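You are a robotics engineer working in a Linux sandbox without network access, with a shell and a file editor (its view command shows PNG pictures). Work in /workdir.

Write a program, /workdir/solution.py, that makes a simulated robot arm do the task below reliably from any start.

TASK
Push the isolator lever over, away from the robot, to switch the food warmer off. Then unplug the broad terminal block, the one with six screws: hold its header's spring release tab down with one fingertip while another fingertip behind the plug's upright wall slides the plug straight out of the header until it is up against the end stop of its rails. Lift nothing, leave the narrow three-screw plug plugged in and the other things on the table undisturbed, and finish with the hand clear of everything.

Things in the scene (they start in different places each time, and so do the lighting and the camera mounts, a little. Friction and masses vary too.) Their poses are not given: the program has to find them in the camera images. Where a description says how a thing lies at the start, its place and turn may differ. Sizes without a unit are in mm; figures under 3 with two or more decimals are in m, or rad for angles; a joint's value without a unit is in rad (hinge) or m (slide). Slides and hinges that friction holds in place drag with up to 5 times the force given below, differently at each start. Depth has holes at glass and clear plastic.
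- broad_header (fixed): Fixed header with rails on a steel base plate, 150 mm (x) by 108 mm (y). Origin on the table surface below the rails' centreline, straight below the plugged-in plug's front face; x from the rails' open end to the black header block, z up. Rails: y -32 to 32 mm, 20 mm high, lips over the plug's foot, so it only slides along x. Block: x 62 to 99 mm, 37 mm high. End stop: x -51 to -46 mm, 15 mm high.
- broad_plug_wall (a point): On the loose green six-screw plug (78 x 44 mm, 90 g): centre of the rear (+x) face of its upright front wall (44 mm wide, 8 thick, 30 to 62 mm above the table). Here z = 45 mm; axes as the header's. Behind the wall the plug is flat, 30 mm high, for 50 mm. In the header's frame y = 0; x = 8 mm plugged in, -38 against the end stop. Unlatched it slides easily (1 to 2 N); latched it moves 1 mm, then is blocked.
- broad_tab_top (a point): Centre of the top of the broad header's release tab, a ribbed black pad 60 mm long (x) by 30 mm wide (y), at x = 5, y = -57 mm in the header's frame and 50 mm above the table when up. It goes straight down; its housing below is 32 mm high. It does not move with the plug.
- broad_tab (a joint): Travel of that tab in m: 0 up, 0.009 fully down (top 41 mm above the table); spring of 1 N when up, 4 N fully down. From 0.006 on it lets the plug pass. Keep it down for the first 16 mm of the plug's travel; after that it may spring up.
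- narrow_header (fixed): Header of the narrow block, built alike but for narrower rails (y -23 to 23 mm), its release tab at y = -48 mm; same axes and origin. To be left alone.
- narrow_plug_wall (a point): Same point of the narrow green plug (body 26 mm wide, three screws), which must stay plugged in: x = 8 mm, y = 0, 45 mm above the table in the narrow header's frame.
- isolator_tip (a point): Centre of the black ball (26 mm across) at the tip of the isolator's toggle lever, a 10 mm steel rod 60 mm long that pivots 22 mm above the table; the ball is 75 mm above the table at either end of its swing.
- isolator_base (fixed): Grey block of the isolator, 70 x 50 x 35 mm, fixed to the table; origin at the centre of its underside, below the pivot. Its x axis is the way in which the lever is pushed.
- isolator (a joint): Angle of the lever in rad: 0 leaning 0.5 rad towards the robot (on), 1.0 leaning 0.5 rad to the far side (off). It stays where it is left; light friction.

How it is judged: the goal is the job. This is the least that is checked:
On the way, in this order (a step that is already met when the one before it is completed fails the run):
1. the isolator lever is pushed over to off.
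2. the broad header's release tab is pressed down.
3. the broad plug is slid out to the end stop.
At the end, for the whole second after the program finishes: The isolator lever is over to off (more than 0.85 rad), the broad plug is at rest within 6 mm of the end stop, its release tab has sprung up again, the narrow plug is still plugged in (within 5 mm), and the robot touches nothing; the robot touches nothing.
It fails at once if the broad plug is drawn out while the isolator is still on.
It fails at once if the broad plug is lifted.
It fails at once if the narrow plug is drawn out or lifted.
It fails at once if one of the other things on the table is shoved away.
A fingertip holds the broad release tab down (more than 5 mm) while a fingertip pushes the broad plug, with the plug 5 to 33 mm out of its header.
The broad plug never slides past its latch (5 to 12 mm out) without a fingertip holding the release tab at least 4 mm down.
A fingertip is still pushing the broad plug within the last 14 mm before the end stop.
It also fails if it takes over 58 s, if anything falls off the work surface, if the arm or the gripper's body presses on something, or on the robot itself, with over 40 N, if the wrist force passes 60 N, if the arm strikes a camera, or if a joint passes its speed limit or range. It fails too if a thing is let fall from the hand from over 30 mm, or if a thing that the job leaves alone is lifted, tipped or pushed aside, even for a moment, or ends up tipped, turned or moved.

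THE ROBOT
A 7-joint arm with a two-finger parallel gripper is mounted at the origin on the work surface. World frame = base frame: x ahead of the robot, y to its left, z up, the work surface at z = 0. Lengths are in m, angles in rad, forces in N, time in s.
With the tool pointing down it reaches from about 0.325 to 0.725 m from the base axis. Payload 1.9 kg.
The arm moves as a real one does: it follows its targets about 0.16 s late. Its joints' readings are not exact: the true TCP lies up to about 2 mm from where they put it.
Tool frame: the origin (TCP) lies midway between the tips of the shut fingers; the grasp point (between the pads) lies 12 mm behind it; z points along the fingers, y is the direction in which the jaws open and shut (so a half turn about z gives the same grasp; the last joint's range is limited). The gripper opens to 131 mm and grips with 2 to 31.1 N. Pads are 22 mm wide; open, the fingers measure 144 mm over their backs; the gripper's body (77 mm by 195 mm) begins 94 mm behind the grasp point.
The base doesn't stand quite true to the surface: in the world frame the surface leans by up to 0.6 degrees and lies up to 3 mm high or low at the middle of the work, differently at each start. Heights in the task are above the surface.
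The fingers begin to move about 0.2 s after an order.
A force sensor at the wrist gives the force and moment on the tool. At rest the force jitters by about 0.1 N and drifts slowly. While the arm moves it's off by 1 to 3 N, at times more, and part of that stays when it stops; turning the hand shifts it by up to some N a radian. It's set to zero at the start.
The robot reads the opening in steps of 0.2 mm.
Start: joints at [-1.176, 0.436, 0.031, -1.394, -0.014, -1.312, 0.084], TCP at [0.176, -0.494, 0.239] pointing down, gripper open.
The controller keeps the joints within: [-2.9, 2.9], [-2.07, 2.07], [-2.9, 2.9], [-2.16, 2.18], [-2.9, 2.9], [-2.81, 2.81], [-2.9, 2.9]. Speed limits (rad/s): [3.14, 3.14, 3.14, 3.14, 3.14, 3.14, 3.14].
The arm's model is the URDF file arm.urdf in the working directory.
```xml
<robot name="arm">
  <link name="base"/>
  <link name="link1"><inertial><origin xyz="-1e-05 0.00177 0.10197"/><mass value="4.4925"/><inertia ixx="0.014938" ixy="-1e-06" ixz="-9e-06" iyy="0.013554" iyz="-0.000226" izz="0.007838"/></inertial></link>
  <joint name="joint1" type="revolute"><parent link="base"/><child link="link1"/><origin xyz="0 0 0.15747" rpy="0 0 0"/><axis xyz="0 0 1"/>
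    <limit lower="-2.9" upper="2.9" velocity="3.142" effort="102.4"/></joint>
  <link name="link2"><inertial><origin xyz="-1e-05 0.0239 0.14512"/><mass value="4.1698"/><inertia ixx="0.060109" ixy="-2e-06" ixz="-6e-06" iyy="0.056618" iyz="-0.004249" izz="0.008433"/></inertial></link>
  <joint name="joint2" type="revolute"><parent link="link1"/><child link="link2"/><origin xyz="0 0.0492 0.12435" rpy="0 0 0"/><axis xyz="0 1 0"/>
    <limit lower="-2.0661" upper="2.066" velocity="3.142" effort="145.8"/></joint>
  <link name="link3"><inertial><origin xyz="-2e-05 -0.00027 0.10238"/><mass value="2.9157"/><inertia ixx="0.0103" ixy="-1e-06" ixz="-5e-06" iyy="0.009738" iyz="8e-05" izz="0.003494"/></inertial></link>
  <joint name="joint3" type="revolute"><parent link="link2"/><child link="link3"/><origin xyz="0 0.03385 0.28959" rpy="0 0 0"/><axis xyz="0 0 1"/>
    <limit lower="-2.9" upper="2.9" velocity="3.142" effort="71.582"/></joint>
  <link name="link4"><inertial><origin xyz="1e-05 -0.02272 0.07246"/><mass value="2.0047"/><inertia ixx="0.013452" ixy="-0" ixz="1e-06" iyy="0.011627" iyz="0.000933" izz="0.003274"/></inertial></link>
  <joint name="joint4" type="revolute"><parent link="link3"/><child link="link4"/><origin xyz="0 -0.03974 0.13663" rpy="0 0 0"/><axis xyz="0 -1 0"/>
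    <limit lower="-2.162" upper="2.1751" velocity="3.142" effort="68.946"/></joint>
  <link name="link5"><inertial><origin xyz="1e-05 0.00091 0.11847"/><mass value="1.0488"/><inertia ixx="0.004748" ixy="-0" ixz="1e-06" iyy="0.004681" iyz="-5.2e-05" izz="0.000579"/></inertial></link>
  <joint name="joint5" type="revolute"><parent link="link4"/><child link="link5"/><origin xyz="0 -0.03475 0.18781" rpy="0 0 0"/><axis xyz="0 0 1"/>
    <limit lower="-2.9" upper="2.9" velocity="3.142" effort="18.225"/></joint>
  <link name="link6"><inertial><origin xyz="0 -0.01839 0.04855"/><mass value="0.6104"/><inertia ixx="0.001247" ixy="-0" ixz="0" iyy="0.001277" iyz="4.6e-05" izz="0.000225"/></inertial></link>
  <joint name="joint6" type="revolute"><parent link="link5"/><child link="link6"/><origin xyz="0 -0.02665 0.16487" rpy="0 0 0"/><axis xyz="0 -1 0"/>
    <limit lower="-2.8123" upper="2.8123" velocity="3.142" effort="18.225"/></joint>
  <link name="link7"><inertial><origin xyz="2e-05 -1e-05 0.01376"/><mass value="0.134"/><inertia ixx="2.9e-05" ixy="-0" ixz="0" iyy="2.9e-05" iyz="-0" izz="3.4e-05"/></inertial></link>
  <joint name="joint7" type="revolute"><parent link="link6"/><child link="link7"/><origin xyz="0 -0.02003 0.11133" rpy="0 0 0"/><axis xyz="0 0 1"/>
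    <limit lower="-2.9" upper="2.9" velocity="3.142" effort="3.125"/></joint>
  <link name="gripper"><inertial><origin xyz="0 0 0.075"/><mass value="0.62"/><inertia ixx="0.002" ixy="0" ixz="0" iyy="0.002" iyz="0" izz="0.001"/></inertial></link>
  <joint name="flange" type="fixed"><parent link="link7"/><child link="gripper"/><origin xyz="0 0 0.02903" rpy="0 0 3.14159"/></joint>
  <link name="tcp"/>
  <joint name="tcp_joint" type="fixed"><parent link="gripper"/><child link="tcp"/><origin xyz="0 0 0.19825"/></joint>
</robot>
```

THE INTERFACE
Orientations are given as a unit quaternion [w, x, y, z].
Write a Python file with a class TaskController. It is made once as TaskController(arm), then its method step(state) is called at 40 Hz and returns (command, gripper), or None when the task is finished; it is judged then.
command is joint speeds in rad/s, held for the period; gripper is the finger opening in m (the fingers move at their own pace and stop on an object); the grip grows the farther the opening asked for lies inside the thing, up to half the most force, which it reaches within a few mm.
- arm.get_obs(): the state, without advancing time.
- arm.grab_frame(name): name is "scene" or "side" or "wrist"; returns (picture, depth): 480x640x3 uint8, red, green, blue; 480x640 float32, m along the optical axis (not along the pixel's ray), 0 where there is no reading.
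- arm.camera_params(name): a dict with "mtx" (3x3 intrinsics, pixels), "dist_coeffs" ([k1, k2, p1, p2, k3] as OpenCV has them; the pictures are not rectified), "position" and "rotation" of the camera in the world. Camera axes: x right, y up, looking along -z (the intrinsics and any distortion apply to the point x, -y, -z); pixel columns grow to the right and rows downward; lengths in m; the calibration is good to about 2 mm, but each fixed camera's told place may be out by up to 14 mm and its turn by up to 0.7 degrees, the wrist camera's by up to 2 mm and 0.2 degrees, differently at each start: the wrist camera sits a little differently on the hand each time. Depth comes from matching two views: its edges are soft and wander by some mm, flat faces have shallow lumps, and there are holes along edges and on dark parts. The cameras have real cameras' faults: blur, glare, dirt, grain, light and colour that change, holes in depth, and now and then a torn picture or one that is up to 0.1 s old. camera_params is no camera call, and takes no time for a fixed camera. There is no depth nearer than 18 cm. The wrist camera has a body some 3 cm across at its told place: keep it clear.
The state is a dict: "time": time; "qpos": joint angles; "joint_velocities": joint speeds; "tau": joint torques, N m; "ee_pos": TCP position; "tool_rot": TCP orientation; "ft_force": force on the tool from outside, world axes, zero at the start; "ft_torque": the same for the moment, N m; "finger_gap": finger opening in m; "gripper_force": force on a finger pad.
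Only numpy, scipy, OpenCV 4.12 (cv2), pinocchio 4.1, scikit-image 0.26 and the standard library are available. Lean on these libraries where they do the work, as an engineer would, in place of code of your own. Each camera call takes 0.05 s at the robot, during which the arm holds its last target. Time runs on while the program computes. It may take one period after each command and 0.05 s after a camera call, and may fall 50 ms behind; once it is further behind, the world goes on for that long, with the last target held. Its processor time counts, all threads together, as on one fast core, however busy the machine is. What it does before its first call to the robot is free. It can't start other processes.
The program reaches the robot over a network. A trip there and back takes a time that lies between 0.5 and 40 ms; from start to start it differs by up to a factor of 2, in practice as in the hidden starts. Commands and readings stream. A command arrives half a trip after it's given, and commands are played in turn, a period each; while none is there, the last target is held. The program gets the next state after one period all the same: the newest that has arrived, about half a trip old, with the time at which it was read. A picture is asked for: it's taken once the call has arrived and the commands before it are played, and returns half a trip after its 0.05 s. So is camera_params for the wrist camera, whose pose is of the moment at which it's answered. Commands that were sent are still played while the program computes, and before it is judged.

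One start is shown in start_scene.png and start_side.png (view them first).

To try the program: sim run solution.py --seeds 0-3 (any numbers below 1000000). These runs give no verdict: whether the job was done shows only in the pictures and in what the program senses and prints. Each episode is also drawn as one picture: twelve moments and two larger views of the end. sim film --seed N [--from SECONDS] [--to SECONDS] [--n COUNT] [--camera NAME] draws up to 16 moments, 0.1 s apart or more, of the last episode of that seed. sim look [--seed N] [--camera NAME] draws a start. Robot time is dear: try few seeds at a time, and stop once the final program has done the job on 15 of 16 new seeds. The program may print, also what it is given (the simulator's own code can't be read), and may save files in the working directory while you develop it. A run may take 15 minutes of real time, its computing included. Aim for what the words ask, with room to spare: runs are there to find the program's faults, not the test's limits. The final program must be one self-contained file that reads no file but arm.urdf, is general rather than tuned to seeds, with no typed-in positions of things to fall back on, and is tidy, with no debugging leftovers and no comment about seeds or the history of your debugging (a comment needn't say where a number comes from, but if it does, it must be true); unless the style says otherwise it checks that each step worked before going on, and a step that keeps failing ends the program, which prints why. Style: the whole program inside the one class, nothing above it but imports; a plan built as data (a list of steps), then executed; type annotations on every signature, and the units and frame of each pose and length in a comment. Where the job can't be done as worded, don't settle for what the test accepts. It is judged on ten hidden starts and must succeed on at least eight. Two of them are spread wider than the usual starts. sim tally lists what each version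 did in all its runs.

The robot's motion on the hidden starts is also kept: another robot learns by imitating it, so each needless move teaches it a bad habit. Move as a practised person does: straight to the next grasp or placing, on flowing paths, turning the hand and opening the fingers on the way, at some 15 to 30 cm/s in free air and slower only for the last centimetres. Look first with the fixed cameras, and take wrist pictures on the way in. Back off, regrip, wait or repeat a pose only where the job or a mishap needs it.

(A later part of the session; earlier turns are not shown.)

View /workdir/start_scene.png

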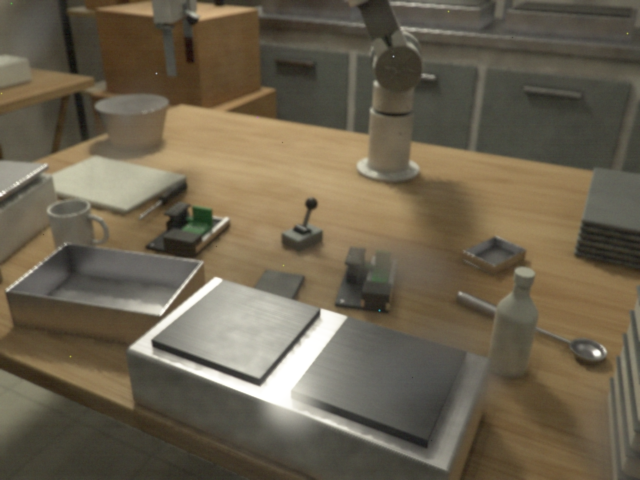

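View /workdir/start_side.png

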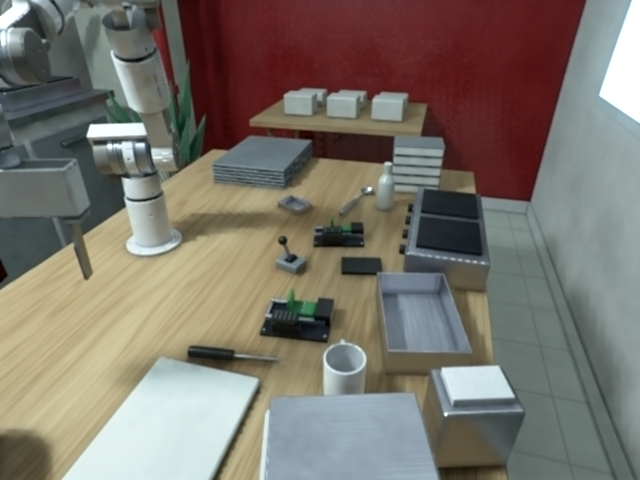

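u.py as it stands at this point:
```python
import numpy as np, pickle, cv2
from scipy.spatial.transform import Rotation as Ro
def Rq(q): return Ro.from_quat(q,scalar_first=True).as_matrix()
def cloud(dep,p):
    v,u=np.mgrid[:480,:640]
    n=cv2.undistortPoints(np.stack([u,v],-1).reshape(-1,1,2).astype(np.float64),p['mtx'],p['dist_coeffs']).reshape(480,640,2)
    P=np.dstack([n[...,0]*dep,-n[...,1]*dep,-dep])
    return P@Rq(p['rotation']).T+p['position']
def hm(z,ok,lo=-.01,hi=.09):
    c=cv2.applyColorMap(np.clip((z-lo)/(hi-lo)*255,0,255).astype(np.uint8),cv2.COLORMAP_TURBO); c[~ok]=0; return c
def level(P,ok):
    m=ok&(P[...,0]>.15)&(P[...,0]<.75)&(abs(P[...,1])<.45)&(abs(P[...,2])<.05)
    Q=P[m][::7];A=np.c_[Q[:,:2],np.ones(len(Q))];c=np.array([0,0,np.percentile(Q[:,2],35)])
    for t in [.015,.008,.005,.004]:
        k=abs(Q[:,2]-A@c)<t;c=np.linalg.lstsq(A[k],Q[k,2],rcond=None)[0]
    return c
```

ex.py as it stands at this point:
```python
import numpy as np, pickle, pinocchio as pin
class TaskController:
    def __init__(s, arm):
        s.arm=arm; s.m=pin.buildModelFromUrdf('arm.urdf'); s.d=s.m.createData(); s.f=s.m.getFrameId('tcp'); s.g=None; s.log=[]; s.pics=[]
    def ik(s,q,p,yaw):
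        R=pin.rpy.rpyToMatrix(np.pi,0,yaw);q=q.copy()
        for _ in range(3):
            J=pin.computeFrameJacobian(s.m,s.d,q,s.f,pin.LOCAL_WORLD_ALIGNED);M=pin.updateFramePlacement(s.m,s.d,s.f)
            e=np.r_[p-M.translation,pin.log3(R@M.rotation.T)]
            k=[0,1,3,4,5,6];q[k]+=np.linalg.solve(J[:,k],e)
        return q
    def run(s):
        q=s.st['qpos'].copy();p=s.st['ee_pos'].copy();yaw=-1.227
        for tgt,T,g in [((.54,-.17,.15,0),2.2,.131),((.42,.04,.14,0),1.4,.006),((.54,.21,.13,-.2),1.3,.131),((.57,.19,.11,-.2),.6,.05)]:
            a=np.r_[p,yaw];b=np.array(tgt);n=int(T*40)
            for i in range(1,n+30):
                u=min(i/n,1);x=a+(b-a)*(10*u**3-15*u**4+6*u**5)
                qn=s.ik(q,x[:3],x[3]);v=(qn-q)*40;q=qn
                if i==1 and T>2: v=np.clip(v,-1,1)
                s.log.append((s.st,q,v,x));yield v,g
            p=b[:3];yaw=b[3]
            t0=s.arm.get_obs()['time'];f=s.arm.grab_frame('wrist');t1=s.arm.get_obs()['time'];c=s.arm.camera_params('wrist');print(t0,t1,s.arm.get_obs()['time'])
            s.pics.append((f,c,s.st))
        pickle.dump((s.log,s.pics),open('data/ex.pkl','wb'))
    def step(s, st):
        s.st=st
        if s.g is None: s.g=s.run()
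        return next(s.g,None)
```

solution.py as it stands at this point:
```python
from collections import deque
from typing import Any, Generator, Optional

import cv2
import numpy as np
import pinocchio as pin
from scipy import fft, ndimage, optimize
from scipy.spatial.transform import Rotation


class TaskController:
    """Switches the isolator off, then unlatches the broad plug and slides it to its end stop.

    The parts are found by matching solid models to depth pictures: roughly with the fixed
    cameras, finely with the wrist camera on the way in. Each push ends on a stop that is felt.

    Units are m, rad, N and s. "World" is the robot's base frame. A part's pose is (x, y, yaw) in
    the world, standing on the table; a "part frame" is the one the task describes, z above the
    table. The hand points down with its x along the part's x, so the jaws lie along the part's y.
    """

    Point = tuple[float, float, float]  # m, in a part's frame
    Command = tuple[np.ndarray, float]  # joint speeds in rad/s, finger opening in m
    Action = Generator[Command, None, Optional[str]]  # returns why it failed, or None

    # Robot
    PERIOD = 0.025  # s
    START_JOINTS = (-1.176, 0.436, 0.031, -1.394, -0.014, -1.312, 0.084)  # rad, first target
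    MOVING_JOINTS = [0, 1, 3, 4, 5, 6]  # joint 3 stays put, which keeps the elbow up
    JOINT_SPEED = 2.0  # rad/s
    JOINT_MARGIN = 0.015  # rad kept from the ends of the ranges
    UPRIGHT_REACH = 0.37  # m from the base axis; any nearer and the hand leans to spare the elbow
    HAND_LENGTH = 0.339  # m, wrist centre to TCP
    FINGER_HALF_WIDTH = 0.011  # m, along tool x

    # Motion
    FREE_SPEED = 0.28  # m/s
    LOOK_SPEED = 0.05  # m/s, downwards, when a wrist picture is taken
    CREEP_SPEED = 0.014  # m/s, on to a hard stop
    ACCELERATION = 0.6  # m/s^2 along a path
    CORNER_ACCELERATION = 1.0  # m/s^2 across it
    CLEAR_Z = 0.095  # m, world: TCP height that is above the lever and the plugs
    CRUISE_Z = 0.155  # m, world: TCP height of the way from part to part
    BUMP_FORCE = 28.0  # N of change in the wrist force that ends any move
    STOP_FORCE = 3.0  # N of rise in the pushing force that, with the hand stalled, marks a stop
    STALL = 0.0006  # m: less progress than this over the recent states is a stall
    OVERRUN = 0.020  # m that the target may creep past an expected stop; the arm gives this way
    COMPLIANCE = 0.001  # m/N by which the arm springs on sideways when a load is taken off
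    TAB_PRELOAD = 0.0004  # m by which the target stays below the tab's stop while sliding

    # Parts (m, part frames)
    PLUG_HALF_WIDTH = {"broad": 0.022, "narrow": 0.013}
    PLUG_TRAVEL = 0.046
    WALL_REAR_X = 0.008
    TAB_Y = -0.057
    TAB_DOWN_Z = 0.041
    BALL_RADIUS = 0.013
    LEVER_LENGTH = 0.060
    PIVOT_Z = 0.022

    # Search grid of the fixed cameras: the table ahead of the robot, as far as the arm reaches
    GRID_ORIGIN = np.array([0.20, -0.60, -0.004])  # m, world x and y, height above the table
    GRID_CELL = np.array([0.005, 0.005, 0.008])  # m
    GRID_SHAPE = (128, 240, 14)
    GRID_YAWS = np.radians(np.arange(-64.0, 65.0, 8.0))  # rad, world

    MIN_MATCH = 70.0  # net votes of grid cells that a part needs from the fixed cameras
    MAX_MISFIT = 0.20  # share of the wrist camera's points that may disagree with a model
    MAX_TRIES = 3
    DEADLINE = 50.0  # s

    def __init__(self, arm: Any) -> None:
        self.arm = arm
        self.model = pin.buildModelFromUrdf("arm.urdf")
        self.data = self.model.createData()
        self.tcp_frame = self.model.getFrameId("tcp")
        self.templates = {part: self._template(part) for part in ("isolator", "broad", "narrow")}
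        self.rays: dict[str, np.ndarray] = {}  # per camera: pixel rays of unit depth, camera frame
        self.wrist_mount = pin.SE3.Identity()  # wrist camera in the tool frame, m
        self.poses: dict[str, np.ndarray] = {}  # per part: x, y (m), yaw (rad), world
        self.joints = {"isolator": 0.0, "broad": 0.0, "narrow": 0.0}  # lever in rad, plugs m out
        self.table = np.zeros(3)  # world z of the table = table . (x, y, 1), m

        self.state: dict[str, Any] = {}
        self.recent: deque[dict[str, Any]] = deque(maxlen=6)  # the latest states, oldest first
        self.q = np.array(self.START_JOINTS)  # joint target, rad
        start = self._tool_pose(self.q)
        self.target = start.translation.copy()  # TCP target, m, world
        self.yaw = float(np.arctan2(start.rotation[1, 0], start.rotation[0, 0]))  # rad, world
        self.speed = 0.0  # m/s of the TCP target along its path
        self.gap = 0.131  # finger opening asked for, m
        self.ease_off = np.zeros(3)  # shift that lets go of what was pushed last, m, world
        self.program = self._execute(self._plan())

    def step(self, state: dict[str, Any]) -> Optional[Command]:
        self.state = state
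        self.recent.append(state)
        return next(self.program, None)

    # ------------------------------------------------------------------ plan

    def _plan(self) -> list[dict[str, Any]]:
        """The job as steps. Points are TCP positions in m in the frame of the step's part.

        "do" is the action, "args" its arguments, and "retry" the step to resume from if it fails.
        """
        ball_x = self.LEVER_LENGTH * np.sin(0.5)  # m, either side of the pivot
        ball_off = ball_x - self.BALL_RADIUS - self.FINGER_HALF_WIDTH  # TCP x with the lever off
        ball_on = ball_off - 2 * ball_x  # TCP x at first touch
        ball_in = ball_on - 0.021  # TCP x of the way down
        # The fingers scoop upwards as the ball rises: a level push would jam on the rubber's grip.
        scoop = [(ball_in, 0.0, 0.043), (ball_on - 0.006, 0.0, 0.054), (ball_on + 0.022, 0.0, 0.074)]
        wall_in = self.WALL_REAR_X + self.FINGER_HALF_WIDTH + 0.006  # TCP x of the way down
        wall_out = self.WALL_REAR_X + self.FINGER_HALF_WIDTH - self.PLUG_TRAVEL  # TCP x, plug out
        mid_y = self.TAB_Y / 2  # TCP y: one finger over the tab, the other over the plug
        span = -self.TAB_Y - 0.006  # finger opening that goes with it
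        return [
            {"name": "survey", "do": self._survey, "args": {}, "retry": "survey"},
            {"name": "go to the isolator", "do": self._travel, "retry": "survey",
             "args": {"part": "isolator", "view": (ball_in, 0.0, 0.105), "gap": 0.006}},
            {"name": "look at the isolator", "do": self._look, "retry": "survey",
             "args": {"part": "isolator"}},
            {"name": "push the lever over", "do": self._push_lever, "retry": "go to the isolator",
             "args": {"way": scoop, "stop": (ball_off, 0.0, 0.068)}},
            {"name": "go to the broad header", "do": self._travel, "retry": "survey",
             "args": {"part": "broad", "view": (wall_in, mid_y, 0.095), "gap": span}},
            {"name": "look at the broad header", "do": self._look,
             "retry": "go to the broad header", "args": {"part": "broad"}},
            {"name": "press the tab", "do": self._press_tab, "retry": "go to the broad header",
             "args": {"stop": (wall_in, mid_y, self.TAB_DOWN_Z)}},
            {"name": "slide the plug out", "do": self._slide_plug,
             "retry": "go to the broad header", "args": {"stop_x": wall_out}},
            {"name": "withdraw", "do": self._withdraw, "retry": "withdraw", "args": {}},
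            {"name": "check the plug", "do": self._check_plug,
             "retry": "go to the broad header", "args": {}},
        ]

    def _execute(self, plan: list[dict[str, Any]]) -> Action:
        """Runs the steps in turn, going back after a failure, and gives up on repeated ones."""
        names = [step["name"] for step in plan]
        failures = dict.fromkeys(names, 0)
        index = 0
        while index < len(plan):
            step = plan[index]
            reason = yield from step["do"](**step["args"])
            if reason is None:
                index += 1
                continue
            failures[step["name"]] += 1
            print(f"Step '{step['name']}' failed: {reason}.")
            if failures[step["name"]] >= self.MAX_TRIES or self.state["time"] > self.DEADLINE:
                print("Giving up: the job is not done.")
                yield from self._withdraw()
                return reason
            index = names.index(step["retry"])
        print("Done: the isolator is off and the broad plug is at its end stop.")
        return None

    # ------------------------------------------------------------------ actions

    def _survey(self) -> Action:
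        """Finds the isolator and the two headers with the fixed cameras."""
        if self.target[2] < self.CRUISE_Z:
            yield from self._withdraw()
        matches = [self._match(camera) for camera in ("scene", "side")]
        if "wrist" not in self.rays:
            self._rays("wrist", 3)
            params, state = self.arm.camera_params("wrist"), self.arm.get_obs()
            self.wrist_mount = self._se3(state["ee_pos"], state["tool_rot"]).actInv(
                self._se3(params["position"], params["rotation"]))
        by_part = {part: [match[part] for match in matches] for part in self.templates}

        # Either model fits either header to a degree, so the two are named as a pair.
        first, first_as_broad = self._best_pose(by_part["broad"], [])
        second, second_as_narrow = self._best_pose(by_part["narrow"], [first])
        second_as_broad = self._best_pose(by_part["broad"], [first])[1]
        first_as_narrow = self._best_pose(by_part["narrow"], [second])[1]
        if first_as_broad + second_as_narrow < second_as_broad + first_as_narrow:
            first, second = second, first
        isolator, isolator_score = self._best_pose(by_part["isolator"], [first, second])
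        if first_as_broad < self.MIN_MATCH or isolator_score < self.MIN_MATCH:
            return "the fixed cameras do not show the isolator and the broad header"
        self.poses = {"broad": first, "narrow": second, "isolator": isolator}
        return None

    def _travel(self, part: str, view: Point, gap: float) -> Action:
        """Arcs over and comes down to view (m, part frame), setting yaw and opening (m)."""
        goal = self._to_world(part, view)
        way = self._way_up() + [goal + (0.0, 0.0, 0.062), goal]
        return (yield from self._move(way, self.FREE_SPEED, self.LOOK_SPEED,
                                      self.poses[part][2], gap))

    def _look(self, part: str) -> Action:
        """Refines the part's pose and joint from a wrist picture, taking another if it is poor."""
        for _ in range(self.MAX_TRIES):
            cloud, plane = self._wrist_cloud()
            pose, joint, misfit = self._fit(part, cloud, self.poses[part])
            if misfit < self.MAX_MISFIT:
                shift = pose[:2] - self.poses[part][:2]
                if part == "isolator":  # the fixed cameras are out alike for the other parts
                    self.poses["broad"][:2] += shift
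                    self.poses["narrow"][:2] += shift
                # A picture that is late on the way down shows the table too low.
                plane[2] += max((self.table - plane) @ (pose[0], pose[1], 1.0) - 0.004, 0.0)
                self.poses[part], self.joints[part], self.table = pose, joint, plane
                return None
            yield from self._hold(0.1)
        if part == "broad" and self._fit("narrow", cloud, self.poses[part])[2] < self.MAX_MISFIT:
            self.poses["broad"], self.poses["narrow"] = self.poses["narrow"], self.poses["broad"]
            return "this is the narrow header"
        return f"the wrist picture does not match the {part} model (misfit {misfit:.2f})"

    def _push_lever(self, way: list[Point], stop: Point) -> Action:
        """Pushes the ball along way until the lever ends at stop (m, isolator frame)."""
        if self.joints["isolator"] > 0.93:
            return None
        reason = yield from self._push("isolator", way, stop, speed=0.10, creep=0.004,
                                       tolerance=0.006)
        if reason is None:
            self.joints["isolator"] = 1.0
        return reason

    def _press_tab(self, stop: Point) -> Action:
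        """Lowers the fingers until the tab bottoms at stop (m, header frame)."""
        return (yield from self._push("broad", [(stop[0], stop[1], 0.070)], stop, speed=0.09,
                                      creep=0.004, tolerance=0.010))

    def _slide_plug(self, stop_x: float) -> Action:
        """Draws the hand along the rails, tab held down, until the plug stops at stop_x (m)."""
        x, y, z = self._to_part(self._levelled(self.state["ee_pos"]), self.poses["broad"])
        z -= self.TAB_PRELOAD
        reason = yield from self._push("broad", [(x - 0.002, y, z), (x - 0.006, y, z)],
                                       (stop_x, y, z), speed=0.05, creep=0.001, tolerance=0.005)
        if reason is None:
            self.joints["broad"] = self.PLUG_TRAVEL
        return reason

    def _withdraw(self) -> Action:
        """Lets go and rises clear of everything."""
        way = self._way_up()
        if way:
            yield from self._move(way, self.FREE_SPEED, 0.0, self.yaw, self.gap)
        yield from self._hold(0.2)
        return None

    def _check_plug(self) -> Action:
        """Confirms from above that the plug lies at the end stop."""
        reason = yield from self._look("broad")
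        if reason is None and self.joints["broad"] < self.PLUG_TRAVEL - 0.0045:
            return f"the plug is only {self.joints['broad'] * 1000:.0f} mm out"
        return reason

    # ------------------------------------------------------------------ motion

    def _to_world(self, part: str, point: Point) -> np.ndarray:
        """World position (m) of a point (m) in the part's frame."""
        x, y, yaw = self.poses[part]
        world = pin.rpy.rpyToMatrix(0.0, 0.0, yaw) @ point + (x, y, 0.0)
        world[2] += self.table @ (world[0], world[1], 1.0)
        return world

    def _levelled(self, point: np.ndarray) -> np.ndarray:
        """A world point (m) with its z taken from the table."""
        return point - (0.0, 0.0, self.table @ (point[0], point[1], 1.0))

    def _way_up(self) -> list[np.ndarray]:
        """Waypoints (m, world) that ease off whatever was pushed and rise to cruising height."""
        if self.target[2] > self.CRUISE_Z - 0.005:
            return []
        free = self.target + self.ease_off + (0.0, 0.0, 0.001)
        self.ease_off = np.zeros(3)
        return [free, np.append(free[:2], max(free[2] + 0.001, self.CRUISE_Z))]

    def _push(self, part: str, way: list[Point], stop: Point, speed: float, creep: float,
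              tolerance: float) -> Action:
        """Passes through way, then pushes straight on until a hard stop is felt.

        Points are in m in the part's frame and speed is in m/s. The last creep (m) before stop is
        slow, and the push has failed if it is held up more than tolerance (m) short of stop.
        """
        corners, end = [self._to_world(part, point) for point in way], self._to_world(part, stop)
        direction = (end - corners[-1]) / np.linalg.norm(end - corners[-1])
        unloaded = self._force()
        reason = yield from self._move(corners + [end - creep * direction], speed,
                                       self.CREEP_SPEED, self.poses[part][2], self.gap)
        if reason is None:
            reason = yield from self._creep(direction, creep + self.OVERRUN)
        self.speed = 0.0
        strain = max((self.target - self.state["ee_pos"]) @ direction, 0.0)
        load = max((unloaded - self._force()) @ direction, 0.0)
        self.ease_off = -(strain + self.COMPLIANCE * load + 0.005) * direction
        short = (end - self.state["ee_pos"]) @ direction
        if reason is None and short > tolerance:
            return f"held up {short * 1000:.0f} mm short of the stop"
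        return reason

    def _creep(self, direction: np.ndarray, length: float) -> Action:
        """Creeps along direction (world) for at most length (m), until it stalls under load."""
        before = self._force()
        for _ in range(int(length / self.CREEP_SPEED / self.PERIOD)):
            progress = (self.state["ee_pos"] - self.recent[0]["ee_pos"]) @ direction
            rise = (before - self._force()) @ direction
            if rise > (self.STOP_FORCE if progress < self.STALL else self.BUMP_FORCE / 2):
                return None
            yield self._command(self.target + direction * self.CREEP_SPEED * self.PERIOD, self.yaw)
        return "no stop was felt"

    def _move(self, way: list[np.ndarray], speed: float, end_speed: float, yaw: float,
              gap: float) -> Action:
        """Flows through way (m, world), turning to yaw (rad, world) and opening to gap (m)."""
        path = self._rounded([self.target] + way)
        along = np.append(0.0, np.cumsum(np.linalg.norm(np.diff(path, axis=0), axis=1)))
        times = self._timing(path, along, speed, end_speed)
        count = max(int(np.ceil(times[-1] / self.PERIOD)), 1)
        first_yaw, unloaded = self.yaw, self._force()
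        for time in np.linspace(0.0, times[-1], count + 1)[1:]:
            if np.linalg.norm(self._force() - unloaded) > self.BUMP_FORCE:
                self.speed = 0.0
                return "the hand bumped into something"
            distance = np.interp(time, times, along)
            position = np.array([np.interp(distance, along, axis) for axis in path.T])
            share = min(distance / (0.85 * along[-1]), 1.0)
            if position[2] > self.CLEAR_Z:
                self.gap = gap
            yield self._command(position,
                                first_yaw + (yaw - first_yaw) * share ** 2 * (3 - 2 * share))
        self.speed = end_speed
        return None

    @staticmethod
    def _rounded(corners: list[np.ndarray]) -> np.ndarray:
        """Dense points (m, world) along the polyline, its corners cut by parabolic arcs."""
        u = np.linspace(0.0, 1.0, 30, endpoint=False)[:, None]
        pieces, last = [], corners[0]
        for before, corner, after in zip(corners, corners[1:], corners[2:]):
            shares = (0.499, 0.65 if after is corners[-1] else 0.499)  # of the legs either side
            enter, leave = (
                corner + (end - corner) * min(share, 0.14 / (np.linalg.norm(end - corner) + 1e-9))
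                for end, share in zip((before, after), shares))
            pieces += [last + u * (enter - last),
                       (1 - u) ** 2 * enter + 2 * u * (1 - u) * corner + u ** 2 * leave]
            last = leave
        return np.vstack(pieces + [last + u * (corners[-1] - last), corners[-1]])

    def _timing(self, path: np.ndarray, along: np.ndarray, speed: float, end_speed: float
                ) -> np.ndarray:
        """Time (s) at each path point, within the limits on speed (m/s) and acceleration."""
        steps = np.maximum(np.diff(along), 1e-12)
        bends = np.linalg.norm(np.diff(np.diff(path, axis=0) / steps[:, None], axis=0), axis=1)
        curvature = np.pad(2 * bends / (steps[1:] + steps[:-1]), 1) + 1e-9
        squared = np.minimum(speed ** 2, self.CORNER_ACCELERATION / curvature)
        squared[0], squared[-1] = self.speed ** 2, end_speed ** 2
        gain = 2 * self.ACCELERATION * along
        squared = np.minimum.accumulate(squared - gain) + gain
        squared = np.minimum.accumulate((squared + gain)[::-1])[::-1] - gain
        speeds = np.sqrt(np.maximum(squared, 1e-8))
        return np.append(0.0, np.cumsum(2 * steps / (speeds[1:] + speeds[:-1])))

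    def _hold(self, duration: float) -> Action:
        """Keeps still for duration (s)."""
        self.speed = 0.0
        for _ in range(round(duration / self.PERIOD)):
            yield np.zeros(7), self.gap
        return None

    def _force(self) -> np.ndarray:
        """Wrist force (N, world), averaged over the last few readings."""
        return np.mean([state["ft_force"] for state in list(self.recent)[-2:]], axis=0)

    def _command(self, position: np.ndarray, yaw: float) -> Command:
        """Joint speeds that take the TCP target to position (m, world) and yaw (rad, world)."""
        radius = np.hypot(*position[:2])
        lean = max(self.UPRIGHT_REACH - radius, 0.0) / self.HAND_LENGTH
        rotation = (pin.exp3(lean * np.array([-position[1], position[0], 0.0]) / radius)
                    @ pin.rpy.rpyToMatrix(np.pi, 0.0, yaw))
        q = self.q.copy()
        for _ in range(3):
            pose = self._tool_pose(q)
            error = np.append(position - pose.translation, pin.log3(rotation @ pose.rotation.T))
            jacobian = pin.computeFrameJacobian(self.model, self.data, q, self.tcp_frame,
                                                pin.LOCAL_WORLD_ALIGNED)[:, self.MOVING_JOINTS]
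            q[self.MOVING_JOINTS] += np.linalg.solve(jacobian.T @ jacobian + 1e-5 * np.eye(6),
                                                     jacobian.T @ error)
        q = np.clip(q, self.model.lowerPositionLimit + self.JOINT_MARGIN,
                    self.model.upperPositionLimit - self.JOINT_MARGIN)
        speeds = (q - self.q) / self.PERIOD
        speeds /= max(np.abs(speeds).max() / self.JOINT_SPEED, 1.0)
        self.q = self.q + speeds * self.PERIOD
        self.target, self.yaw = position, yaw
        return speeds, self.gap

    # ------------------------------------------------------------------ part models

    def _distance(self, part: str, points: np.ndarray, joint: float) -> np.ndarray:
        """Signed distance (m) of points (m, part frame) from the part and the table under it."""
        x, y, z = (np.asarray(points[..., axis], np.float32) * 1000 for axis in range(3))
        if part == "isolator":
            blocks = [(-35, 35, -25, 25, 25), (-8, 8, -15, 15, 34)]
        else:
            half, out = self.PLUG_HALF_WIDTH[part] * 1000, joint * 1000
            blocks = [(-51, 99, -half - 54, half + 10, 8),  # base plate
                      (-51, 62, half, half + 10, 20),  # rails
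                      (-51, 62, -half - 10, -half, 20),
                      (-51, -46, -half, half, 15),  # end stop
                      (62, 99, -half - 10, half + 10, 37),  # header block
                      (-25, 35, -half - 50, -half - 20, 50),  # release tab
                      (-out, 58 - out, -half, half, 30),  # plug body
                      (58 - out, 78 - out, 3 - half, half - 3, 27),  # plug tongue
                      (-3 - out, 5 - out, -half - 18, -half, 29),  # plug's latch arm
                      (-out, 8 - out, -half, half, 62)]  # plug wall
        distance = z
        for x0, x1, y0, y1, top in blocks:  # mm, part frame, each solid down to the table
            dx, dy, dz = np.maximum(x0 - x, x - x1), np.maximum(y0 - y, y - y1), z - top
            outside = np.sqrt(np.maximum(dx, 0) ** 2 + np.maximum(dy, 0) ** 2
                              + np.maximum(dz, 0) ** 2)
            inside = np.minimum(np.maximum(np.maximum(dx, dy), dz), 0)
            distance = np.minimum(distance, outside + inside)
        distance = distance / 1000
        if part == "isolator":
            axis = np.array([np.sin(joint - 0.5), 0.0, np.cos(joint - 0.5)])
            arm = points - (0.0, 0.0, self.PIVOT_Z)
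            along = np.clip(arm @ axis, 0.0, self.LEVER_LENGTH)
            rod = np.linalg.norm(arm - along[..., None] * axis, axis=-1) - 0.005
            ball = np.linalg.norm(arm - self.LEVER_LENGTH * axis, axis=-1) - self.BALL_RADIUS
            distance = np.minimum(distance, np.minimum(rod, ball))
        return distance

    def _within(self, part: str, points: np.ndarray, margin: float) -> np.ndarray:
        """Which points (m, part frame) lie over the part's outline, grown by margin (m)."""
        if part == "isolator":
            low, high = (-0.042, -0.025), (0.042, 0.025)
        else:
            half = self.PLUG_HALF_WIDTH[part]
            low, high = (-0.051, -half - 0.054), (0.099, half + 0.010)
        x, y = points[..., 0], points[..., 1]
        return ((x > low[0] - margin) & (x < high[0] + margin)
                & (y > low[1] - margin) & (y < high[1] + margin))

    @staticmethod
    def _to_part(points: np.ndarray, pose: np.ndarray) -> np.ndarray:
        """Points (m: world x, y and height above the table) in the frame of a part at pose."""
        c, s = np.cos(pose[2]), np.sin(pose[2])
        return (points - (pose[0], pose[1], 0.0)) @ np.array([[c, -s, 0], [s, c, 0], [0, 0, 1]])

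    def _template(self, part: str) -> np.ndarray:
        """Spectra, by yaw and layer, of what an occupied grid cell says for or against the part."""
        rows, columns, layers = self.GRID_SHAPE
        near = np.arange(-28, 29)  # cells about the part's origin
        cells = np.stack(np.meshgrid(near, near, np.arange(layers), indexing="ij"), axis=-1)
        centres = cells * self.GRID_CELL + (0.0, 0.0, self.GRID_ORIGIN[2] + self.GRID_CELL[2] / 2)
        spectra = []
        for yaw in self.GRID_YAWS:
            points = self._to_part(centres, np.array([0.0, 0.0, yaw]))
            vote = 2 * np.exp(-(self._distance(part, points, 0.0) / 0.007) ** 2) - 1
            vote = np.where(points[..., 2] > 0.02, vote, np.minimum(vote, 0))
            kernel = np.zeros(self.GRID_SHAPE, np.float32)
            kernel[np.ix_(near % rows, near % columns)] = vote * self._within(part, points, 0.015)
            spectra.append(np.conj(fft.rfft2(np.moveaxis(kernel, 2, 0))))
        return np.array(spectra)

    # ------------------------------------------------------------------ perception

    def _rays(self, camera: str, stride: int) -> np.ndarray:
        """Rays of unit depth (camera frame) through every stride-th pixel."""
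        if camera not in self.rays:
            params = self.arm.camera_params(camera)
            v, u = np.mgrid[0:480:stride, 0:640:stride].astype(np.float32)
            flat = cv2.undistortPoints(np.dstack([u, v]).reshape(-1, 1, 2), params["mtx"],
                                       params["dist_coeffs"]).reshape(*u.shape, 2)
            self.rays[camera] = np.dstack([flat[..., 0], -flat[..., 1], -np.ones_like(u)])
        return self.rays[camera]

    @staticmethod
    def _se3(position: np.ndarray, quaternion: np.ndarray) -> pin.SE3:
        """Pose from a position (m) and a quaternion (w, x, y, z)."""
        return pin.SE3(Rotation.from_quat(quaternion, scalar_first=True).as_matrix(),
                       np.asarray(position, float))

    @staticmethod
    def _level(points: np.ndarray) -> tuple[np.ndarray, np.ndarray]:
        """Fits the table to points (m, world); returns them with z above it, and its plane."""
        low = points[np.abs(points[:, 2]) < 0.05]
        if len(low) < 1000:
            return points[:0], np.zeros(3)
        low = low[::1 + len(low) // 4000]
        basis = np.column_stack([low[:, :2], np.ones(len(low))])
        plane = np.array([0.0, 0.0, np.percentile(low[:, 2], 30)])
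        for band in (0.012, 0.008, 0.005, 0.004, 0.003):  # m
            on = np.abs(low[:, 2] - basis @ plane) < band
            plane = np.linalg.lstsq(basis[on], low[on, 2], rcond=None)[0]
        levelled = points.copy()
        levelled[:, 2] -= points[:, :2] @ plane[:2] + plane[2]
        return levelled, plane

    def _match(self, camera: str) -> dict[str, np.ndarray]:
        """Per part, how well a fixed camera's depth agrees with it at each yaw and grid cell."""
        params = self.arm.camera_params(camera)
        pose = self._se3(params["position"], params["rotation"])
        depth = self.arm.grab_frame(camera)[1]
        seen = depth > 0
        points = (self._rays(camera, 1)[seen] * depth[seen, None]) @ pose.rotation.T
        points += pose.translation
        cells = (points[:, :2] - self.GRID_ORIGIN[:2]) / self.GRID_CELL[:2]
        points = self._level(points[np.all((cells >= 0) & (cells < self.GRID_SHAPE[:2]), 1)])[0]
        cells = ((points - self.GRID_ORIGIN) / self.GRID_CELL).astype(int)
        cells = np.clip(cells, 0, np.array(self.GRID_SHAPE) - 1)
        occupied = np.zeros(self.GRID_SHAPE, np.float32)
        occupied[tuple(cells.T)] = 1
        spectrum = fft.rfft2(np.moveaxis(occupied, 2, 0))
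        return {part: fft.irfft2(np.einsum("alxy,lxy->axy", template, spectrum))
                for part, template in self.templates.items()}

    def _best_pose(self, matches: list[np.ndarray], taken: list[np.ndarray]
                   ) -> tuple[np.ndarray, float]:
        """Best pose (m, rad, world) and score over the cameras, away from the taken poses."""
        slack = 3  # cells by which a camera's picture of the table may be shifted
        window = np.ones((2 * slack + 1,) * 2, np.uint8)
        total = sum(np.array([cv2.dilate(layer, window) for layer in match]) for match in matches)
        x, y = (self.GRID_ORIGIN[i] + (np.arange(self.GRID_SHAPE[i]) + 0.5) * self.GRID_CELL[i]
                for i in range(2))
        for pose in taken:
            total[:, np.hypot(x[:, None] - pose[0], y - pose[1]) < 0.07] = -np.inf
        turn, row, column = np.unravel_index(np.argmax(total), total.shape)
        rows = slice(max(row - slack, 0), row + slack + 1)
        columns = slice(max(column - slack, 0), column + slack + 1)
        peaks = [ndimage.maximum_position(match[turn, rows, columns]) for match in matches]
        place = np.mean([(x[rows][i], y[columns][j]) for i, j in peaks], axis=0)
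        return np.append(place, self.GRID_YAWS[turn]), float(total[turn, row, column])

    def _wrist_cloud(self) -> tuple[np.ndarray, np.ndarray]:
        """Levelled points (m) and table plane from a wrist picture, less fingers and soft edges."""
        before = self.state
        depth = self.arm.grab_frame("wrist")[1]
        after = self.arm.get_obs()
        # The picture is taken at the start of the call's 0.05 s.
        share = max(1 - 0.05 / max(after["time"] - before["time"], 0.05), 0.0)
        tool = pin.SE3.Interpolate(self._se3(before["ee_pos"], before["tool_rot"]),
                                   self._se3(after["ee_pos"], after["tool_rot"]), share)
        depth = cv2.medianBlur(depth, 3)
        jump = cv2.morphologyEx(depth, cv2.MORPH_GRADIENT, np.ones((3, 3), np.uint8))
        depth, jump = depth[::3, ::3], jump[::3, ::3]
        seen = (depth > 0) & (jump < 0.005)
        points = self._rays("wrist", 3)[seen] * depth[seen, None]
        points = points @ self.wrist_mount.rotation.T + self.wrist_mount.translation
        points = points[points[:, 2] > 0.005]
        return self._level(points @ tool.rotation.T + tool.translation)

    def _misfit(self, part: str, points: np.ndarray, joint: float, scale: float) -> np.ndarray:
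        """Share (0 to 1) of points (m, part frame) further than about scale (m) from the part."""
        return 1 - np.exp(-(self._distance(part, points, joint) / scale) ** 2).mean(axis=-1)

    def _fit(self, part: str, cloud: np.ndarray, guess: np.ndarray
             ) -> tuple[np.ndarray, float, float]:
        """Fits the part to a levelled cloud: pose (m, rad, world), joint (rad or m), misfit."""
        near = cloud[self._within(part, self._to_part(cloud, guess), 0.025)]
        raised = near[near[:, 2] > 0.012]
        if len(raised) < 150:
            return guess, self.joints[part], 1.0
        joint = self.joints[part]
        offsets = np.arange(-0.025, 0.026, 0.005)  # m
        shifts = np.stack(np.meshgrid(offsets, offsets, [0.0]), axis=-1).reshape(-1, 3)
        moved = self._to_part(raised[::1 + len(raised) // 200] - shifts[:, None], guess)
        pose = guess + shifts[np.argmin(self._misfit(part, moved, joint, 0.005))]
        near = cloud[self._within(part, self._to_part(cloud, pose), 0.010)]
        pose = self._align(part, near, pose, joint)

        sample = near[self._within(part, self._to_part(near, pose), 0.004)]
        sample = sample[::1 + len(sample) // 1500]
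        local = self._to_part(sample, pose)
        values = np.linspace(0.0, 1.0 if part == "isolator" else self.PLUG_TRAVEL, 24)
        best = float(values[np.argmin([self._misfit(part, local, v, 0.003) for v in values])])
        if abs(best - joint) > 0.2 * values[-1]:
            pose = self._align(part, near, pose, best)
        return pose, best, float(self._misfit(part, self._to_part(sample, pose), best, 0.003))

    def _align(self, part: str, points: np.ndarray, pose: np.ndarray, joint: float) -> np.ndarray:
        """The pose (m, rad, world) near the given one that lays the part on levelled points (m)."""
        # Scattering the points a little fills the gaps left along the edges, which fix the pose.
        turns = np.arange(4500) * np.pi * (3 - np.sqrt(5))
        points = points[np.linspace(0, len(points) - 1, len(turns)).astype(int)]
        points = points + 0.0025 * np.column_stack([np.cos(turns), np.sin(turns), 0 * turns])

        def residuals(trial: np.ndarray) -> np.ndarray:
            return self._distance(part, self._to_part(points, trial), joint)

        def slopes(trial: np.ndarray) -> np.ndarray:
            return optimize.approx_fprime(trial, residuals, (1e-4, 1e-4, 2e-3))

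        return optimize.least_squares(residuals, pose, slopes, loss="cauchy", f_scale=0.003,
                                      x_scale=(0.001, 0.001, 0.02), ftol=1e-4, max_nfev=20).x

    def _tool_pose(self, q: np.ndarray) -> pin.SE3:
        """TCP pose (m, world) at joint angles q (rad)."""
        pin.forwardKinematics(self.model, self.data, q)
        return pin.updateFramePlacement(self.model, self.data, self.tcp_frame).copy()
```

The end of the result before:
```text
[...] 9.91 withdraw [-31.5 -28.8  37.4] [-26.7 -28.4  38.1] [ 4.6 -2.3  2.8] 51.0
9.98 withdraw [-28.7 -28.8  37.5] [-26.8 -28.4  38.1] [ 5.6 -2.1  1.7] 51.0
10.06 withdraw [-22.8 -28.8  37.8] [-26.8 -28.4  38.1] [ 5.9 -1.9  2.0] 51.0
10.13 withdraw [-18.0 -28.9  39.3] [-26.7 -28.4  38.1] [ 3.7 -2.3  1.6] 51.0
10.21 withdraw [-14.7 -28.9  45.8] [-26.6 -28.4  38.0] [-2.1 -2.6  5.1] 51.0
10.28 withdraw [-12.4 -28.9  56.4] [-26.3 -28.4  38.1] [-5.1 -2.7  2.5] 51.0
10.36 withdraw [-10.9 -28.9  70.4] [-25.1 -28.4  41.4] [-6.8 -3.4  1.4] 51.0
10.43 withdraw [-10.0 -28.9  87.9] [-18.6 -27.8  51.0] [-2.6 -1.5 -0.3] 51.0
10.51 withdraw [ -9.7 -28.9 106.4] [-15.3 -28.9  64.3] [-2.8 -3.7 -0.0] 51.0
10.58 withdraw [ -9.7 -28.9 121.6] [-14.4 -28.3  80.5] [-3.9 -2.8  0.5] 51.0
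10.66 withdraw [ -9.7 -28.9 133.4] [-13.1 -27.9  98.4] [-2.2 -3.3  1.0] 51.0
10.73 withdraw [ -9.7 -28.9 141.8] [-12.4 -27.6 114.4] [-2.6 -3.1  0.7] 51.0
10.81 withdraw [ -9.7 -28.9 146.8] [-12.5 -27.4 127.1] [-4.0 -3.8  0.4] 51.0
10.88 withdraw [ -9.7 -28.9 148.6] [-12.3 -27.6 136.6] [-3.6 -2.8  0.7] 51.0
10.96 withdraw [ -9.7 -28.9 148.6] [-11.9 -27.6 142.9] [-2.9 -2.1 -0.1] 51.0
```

```bash
cd /workdir; cat > t4.py <<'E'
from u import *
import time, solution, sys, glob
np.set_printoptions(precision=4,suppress=True,linewidth=200)
c=solution.TaskController(None);rng=np.random.default_rng(0);ims=[]
for f in sys.argv[1:]:
    log,pics,poses,table=pickle.load(open(f'data/r_{f}.pkl','rb'))
    for i,part in [(0,'isolator'),(1,'broad')]:
        cl=pics[i][0][0];g=poses[part];E=[]
        for k in range(30):
            t=time.time();r=c._fit(part,cl,g+rng.uniform(-1,1,3)*[.025,.025,.25]);E.append([*((r[0]-g)*[1000,1000,57.3]),r[1],r[2],time.time()-t])
        E=np.array(E);ok=E[:,4]<.2
        print(f,part,ok.sum(),'min',E[ok].min(0).round(2),'max',E[ok].max(0).round(2),E[~ok,4].round(2))
    print(' narrow on broad',c._fit('narrow',pics[1][0][0],poses['broad'])[2],' iso on broad',c._fit('isolator',pics[1][0][0],poses['broad'])[2])
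    r=c._fit('isolator',pics[0][0][0],poses['isolator']);L=c._to_part(pics[0][0][0],r[0]);L=L[c._within('isolator',L,.01)];d=c._distance('isolator',L,r[1]);im=np.zeros((500,400,3),np.uint8)
    col=cv2.applyColorMap(np.clip(d/.004*127+128,0,255).astype(np.uint8),cv2.COLORMAP_JET)[:,0]
    for p,k in zip(L,col): cv2.circle(im,(int(200-p[1]*4500),int(250-p[0]*4500)),3,tuple(map(int,k)),-1)
    cv2.rectangle(im,(200-112,250-157),(200+112,250+157),(255,255,255))
    ims.append(im)
cv2.imwrite('a.png',np.hstack(ims[:4]))
E
OMP_NUM_THREADS=1 python t4.py 81648f 61b144 e90cae
```

View /workdir/a.png

```text
81648f isolator 30 min [-0.11 -0.21 -0.13  0.    0.04  0.02] max [0.07 0.21 0.7  0.   0.05 0.03] []
81648f broad 30 min [-0.19 -0.49 -0.65  0.    0.02  0.02] max [ 0.07 -0.08 -0.08  0.    0.03  0.03] []
 narrow on broad 0.12058651447296143  iso on broad 0.7150320911501118
61b144 isolator 30 min [-0.03 -0.48 -1.01  0.04  0.06  0.02] max [0.14 0.01 0.24 0.04 0.06 0.03] []
61b144 broad 30 min [-0.07 -1.03 -0.08  0.    0.02  0.02] max [ 0.14 -0.64  0.48  0.    0.02  0.03] []
 narrow on broad 0.11603319644927979  iso on broad 0.7131158020843589
e90cae isolator 30 min [-0.13 -0.13 -0.34  0.09  0.08  0.02] max [0.06 0.24 0.4  0.09 0.08 0.03] []
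e90cae broad 30 min [-0.55 -0.68 -0.38  0.    0.02  0.02] max [-0.18 -0.22  0.14  0.    0.03  0.03] []
 narrow on broad 0.12207943201065063  iso on broad 0.7391770257397525
```

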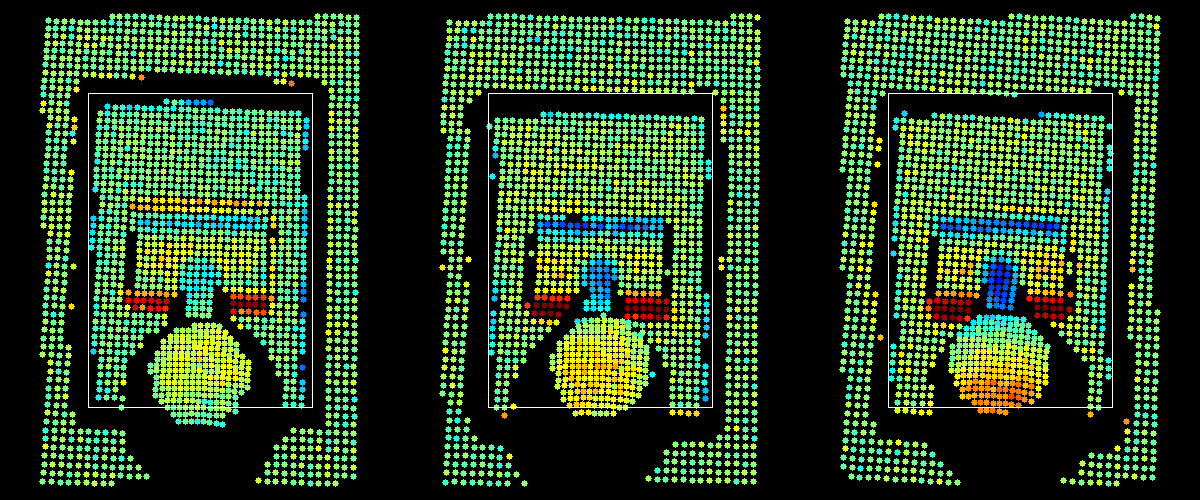

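```bash
cd /workdir; python - <<'E'
s=open('solution.py').read()
def rep(a,b):
    global s
    assert s.count(a)==1,a
    s=s.replace(a,b)
def between(a,b,new):
    global s
    i=s.index(a);j=s.index(b,i);s=s[:i]+new+s[j:]
rep("TAB_PRELOAD = 0.0004","TAB_PRELOAD = 0.0010")
rep("[(-35, 35, -25, 25, 25), (-8, 8, -15, 15, 34)]","[(-35, 35, -25, 25, 25)]")
rep('''            distance = np.minimum(distance, np.minimum(rod, ball))
''','''            hub = np.maximum(np.hypot(arm[..., 0], arm[..., 2]) - 0.013, abs(arm[..., 1]) - 0.015)
            distance = np.minimum.reduce([distance, hub, rod, ball])
''')
between("        pose = self._align(part, near, pose, joint)","    def _tool_pose",'''        sample = near[::1 + len(near) // 1500]
        local = self._to_part(sample, pose)
        values = np.linspace(0.0, self.JOINT_RANGE[part], 13)
        joint = values[np.argmin([self._misfit(part, local, value, 0.004) for value in values])]
        pose, joint = self._align(part, near, pose, joint)
        local = self._to_part(sample, pose)
        return pose, joint, float(self._misfit(part, local[self._within(part, local, 0.004)],
                                               joint, 0.003))

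    def _align(self, part: str, points: np.ndarray, pose: np.ndarray, joint: float
               ) -> tuple[np.ndarray, float]:
        """Adjusts pose (m, rad, world) and joint (rad or m) to lay the part on the points (m)."""
        # Scattering the points a little fills the gaps left along the edges, which fix the pose.
        turns = np.arange(4500) * np.pi * (3 - np.sqrt(5))
        points = points[np.linspace(0, len(points) - 1, len(turns)).astype(int)]
        points = points + 0.0025 * np.column_stack([np.cos(turns), np.sin(turns), 0 * turns])
        scale = np.array([0.001, 0.001, 0.02, 0.02 * self.JOINT_RANGE[part]])

        def residuals(trial: np.ndarray) -> np.ndarray:
            return self._distance(part, self._to_part(points, trial[:3]), trial[3])

        def slopes(trial: np.ndarray) -> np.ndarray:
            return optimize.approx_fprime(trial, residuals, scale / 10)

        best = optimize.least_squares(residuals, np.append(pose, joint), slopes, loss="cauchy",
                                      f_scale=0.003, x_scale=scale, ftol=1e-4, max_nfev=20).x
        return best[:3], float(best[3])

''')
rep('''    PLUG_TRAVEL = 0.046
''','''    PLUG_TRAVEL = 0.046
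    JOINT_RANGE = {"isolator": 1.0, "broad": PLUG_TRAVEL, "narrow": PLUG_TRAVEL}  # rad, m, m
''')
between("            if misfit < self.MAX_MISFIT:","                shift =",'''            if (part == "broad" and misfit > self.GOOD_MISFIT
                    and self._fit("narrow", cloud, pose)[2] < min(misfit / 2, self.MAX_MISFIT)):
                self.poses["broad"], self.poses["narrow"] = self.poses["narrow"], pose
                return "this is the narrow header"
            if misfit < self.MAX_MISFIT:
''')
between('        if part == "broad" and self._fit("narrow"','        return f"the wrist picture','')
rep("    MAX_MISFIT = 0.20  # share of the wrist camera's points that may disagree with a model\n","    MAX_MISFIT = 0.13  # share of the wrist camera's points that may disagree with a model\n    GOOD_MISFIT = 0.05  # share below which there is no doubt about which header is seen\n")
open('solution.py','w').write(s)
E
OMP_NUM_THREADS=1 python t4.py 81648f 61b144 e90cae
python - <<'E'
from u import *
import solution
c=solution.TaskController(None)
log,pics=pickle.load(open('data/ex.pkl','rb'))
(im,dep),cp,st=pics[0]
dep=cv2.medianBlur(dep,3);j=cv2.morphologyEx(dep,cv2.MORPH_GRADIENT,np.ones((3,3),np.uint8))
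P=cloud(dep,cp)[::3,::3][((dep>.2)&(j<.005))[::3,::3]];cl=c._level(P)[0]
for p in ['broad','narrow']: print('on narrow',p,c._fit(p,cl,np.array([.568,-.168,.14])))
for f in ['81648f','61b144','e90cae']:
    log,pics,poses,table=pickle.load(open(f'data/r_{f}.pkl','rb'))
    for j in [0,.046]:
        c.joints['broad']=j;print([np.round(c._fit('broad',pics[k][0][0],poses['broad'])[1:],4) for k in (1,2)])
E
```

```text
81648f isolator 30 min [-1.44 -0.44 -0.16  0.03  0.02  0.02] max [-1.29  0.01  0.8   0.03  0.02  0.04] []
81648f broad 30 min [-0.25 -0.49 -0.66 -0.    0.02  0.02] max [ 0.22 -0.08 -0.05  0.    0.03  0.04] []
 narrow on broad 0.12080979347229004  iso on broad 0.6850549087439299
61b144 isolator 30 min [-3.17 -0.86 -0.98  0.1   0.02  0.02] max [-3.03 -0.45  0.09  0.1   0.02  0.04] []
61b144 broad 30 min [-0.22 -1.02 -0.03 -0.    0.02  0.02] max [ 0.19 -0.65  0.49  0.    0.02  0.04] []
 narrow on broad 0.11903423070907593  iso on broad 0.6730001257346544
e90cae isolator 30 min [-3.69 -1.46 -0.41  0.13  0.02  0.02] max [-3.53 -1.14  0.55  0.13  0.02  0.04] []
e90cae broad 30 min [-0.5  -0.68 -0.4  -0.    0.02  0.02] max [-0.04 -0.22  0.12  0.    0.03  0.04] []
 narrow on broad 0.115561842918396  iso on broad 0.6802029627138197
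on narrow broad (array([ 0.56814628, -0.1660166 ,  0.17883287]), 0.0016678108149127166, 0.1588425636291504)
on narrow narrow (array([ 0.56862024, -0.16853246,  0.16897973]), 0.000835334248995184, 0.02780061960220337)
[array([0.    , 0.0255]), array([0.046 , 0.0259])]
[array([0.    , 0.0255]), array([0.046 , 0.0255])]
[array([0.   , 0.023]), array([0.046 , 0.0253])]
[array([0.   , 0.023]), array([0.046 , 0.0265])]
[array([0.0001, 0.0242]), array([0.0465, 0.027 ])]
[array([0.0001, 0.0242]), array([0.0465, 0.0276])]
```

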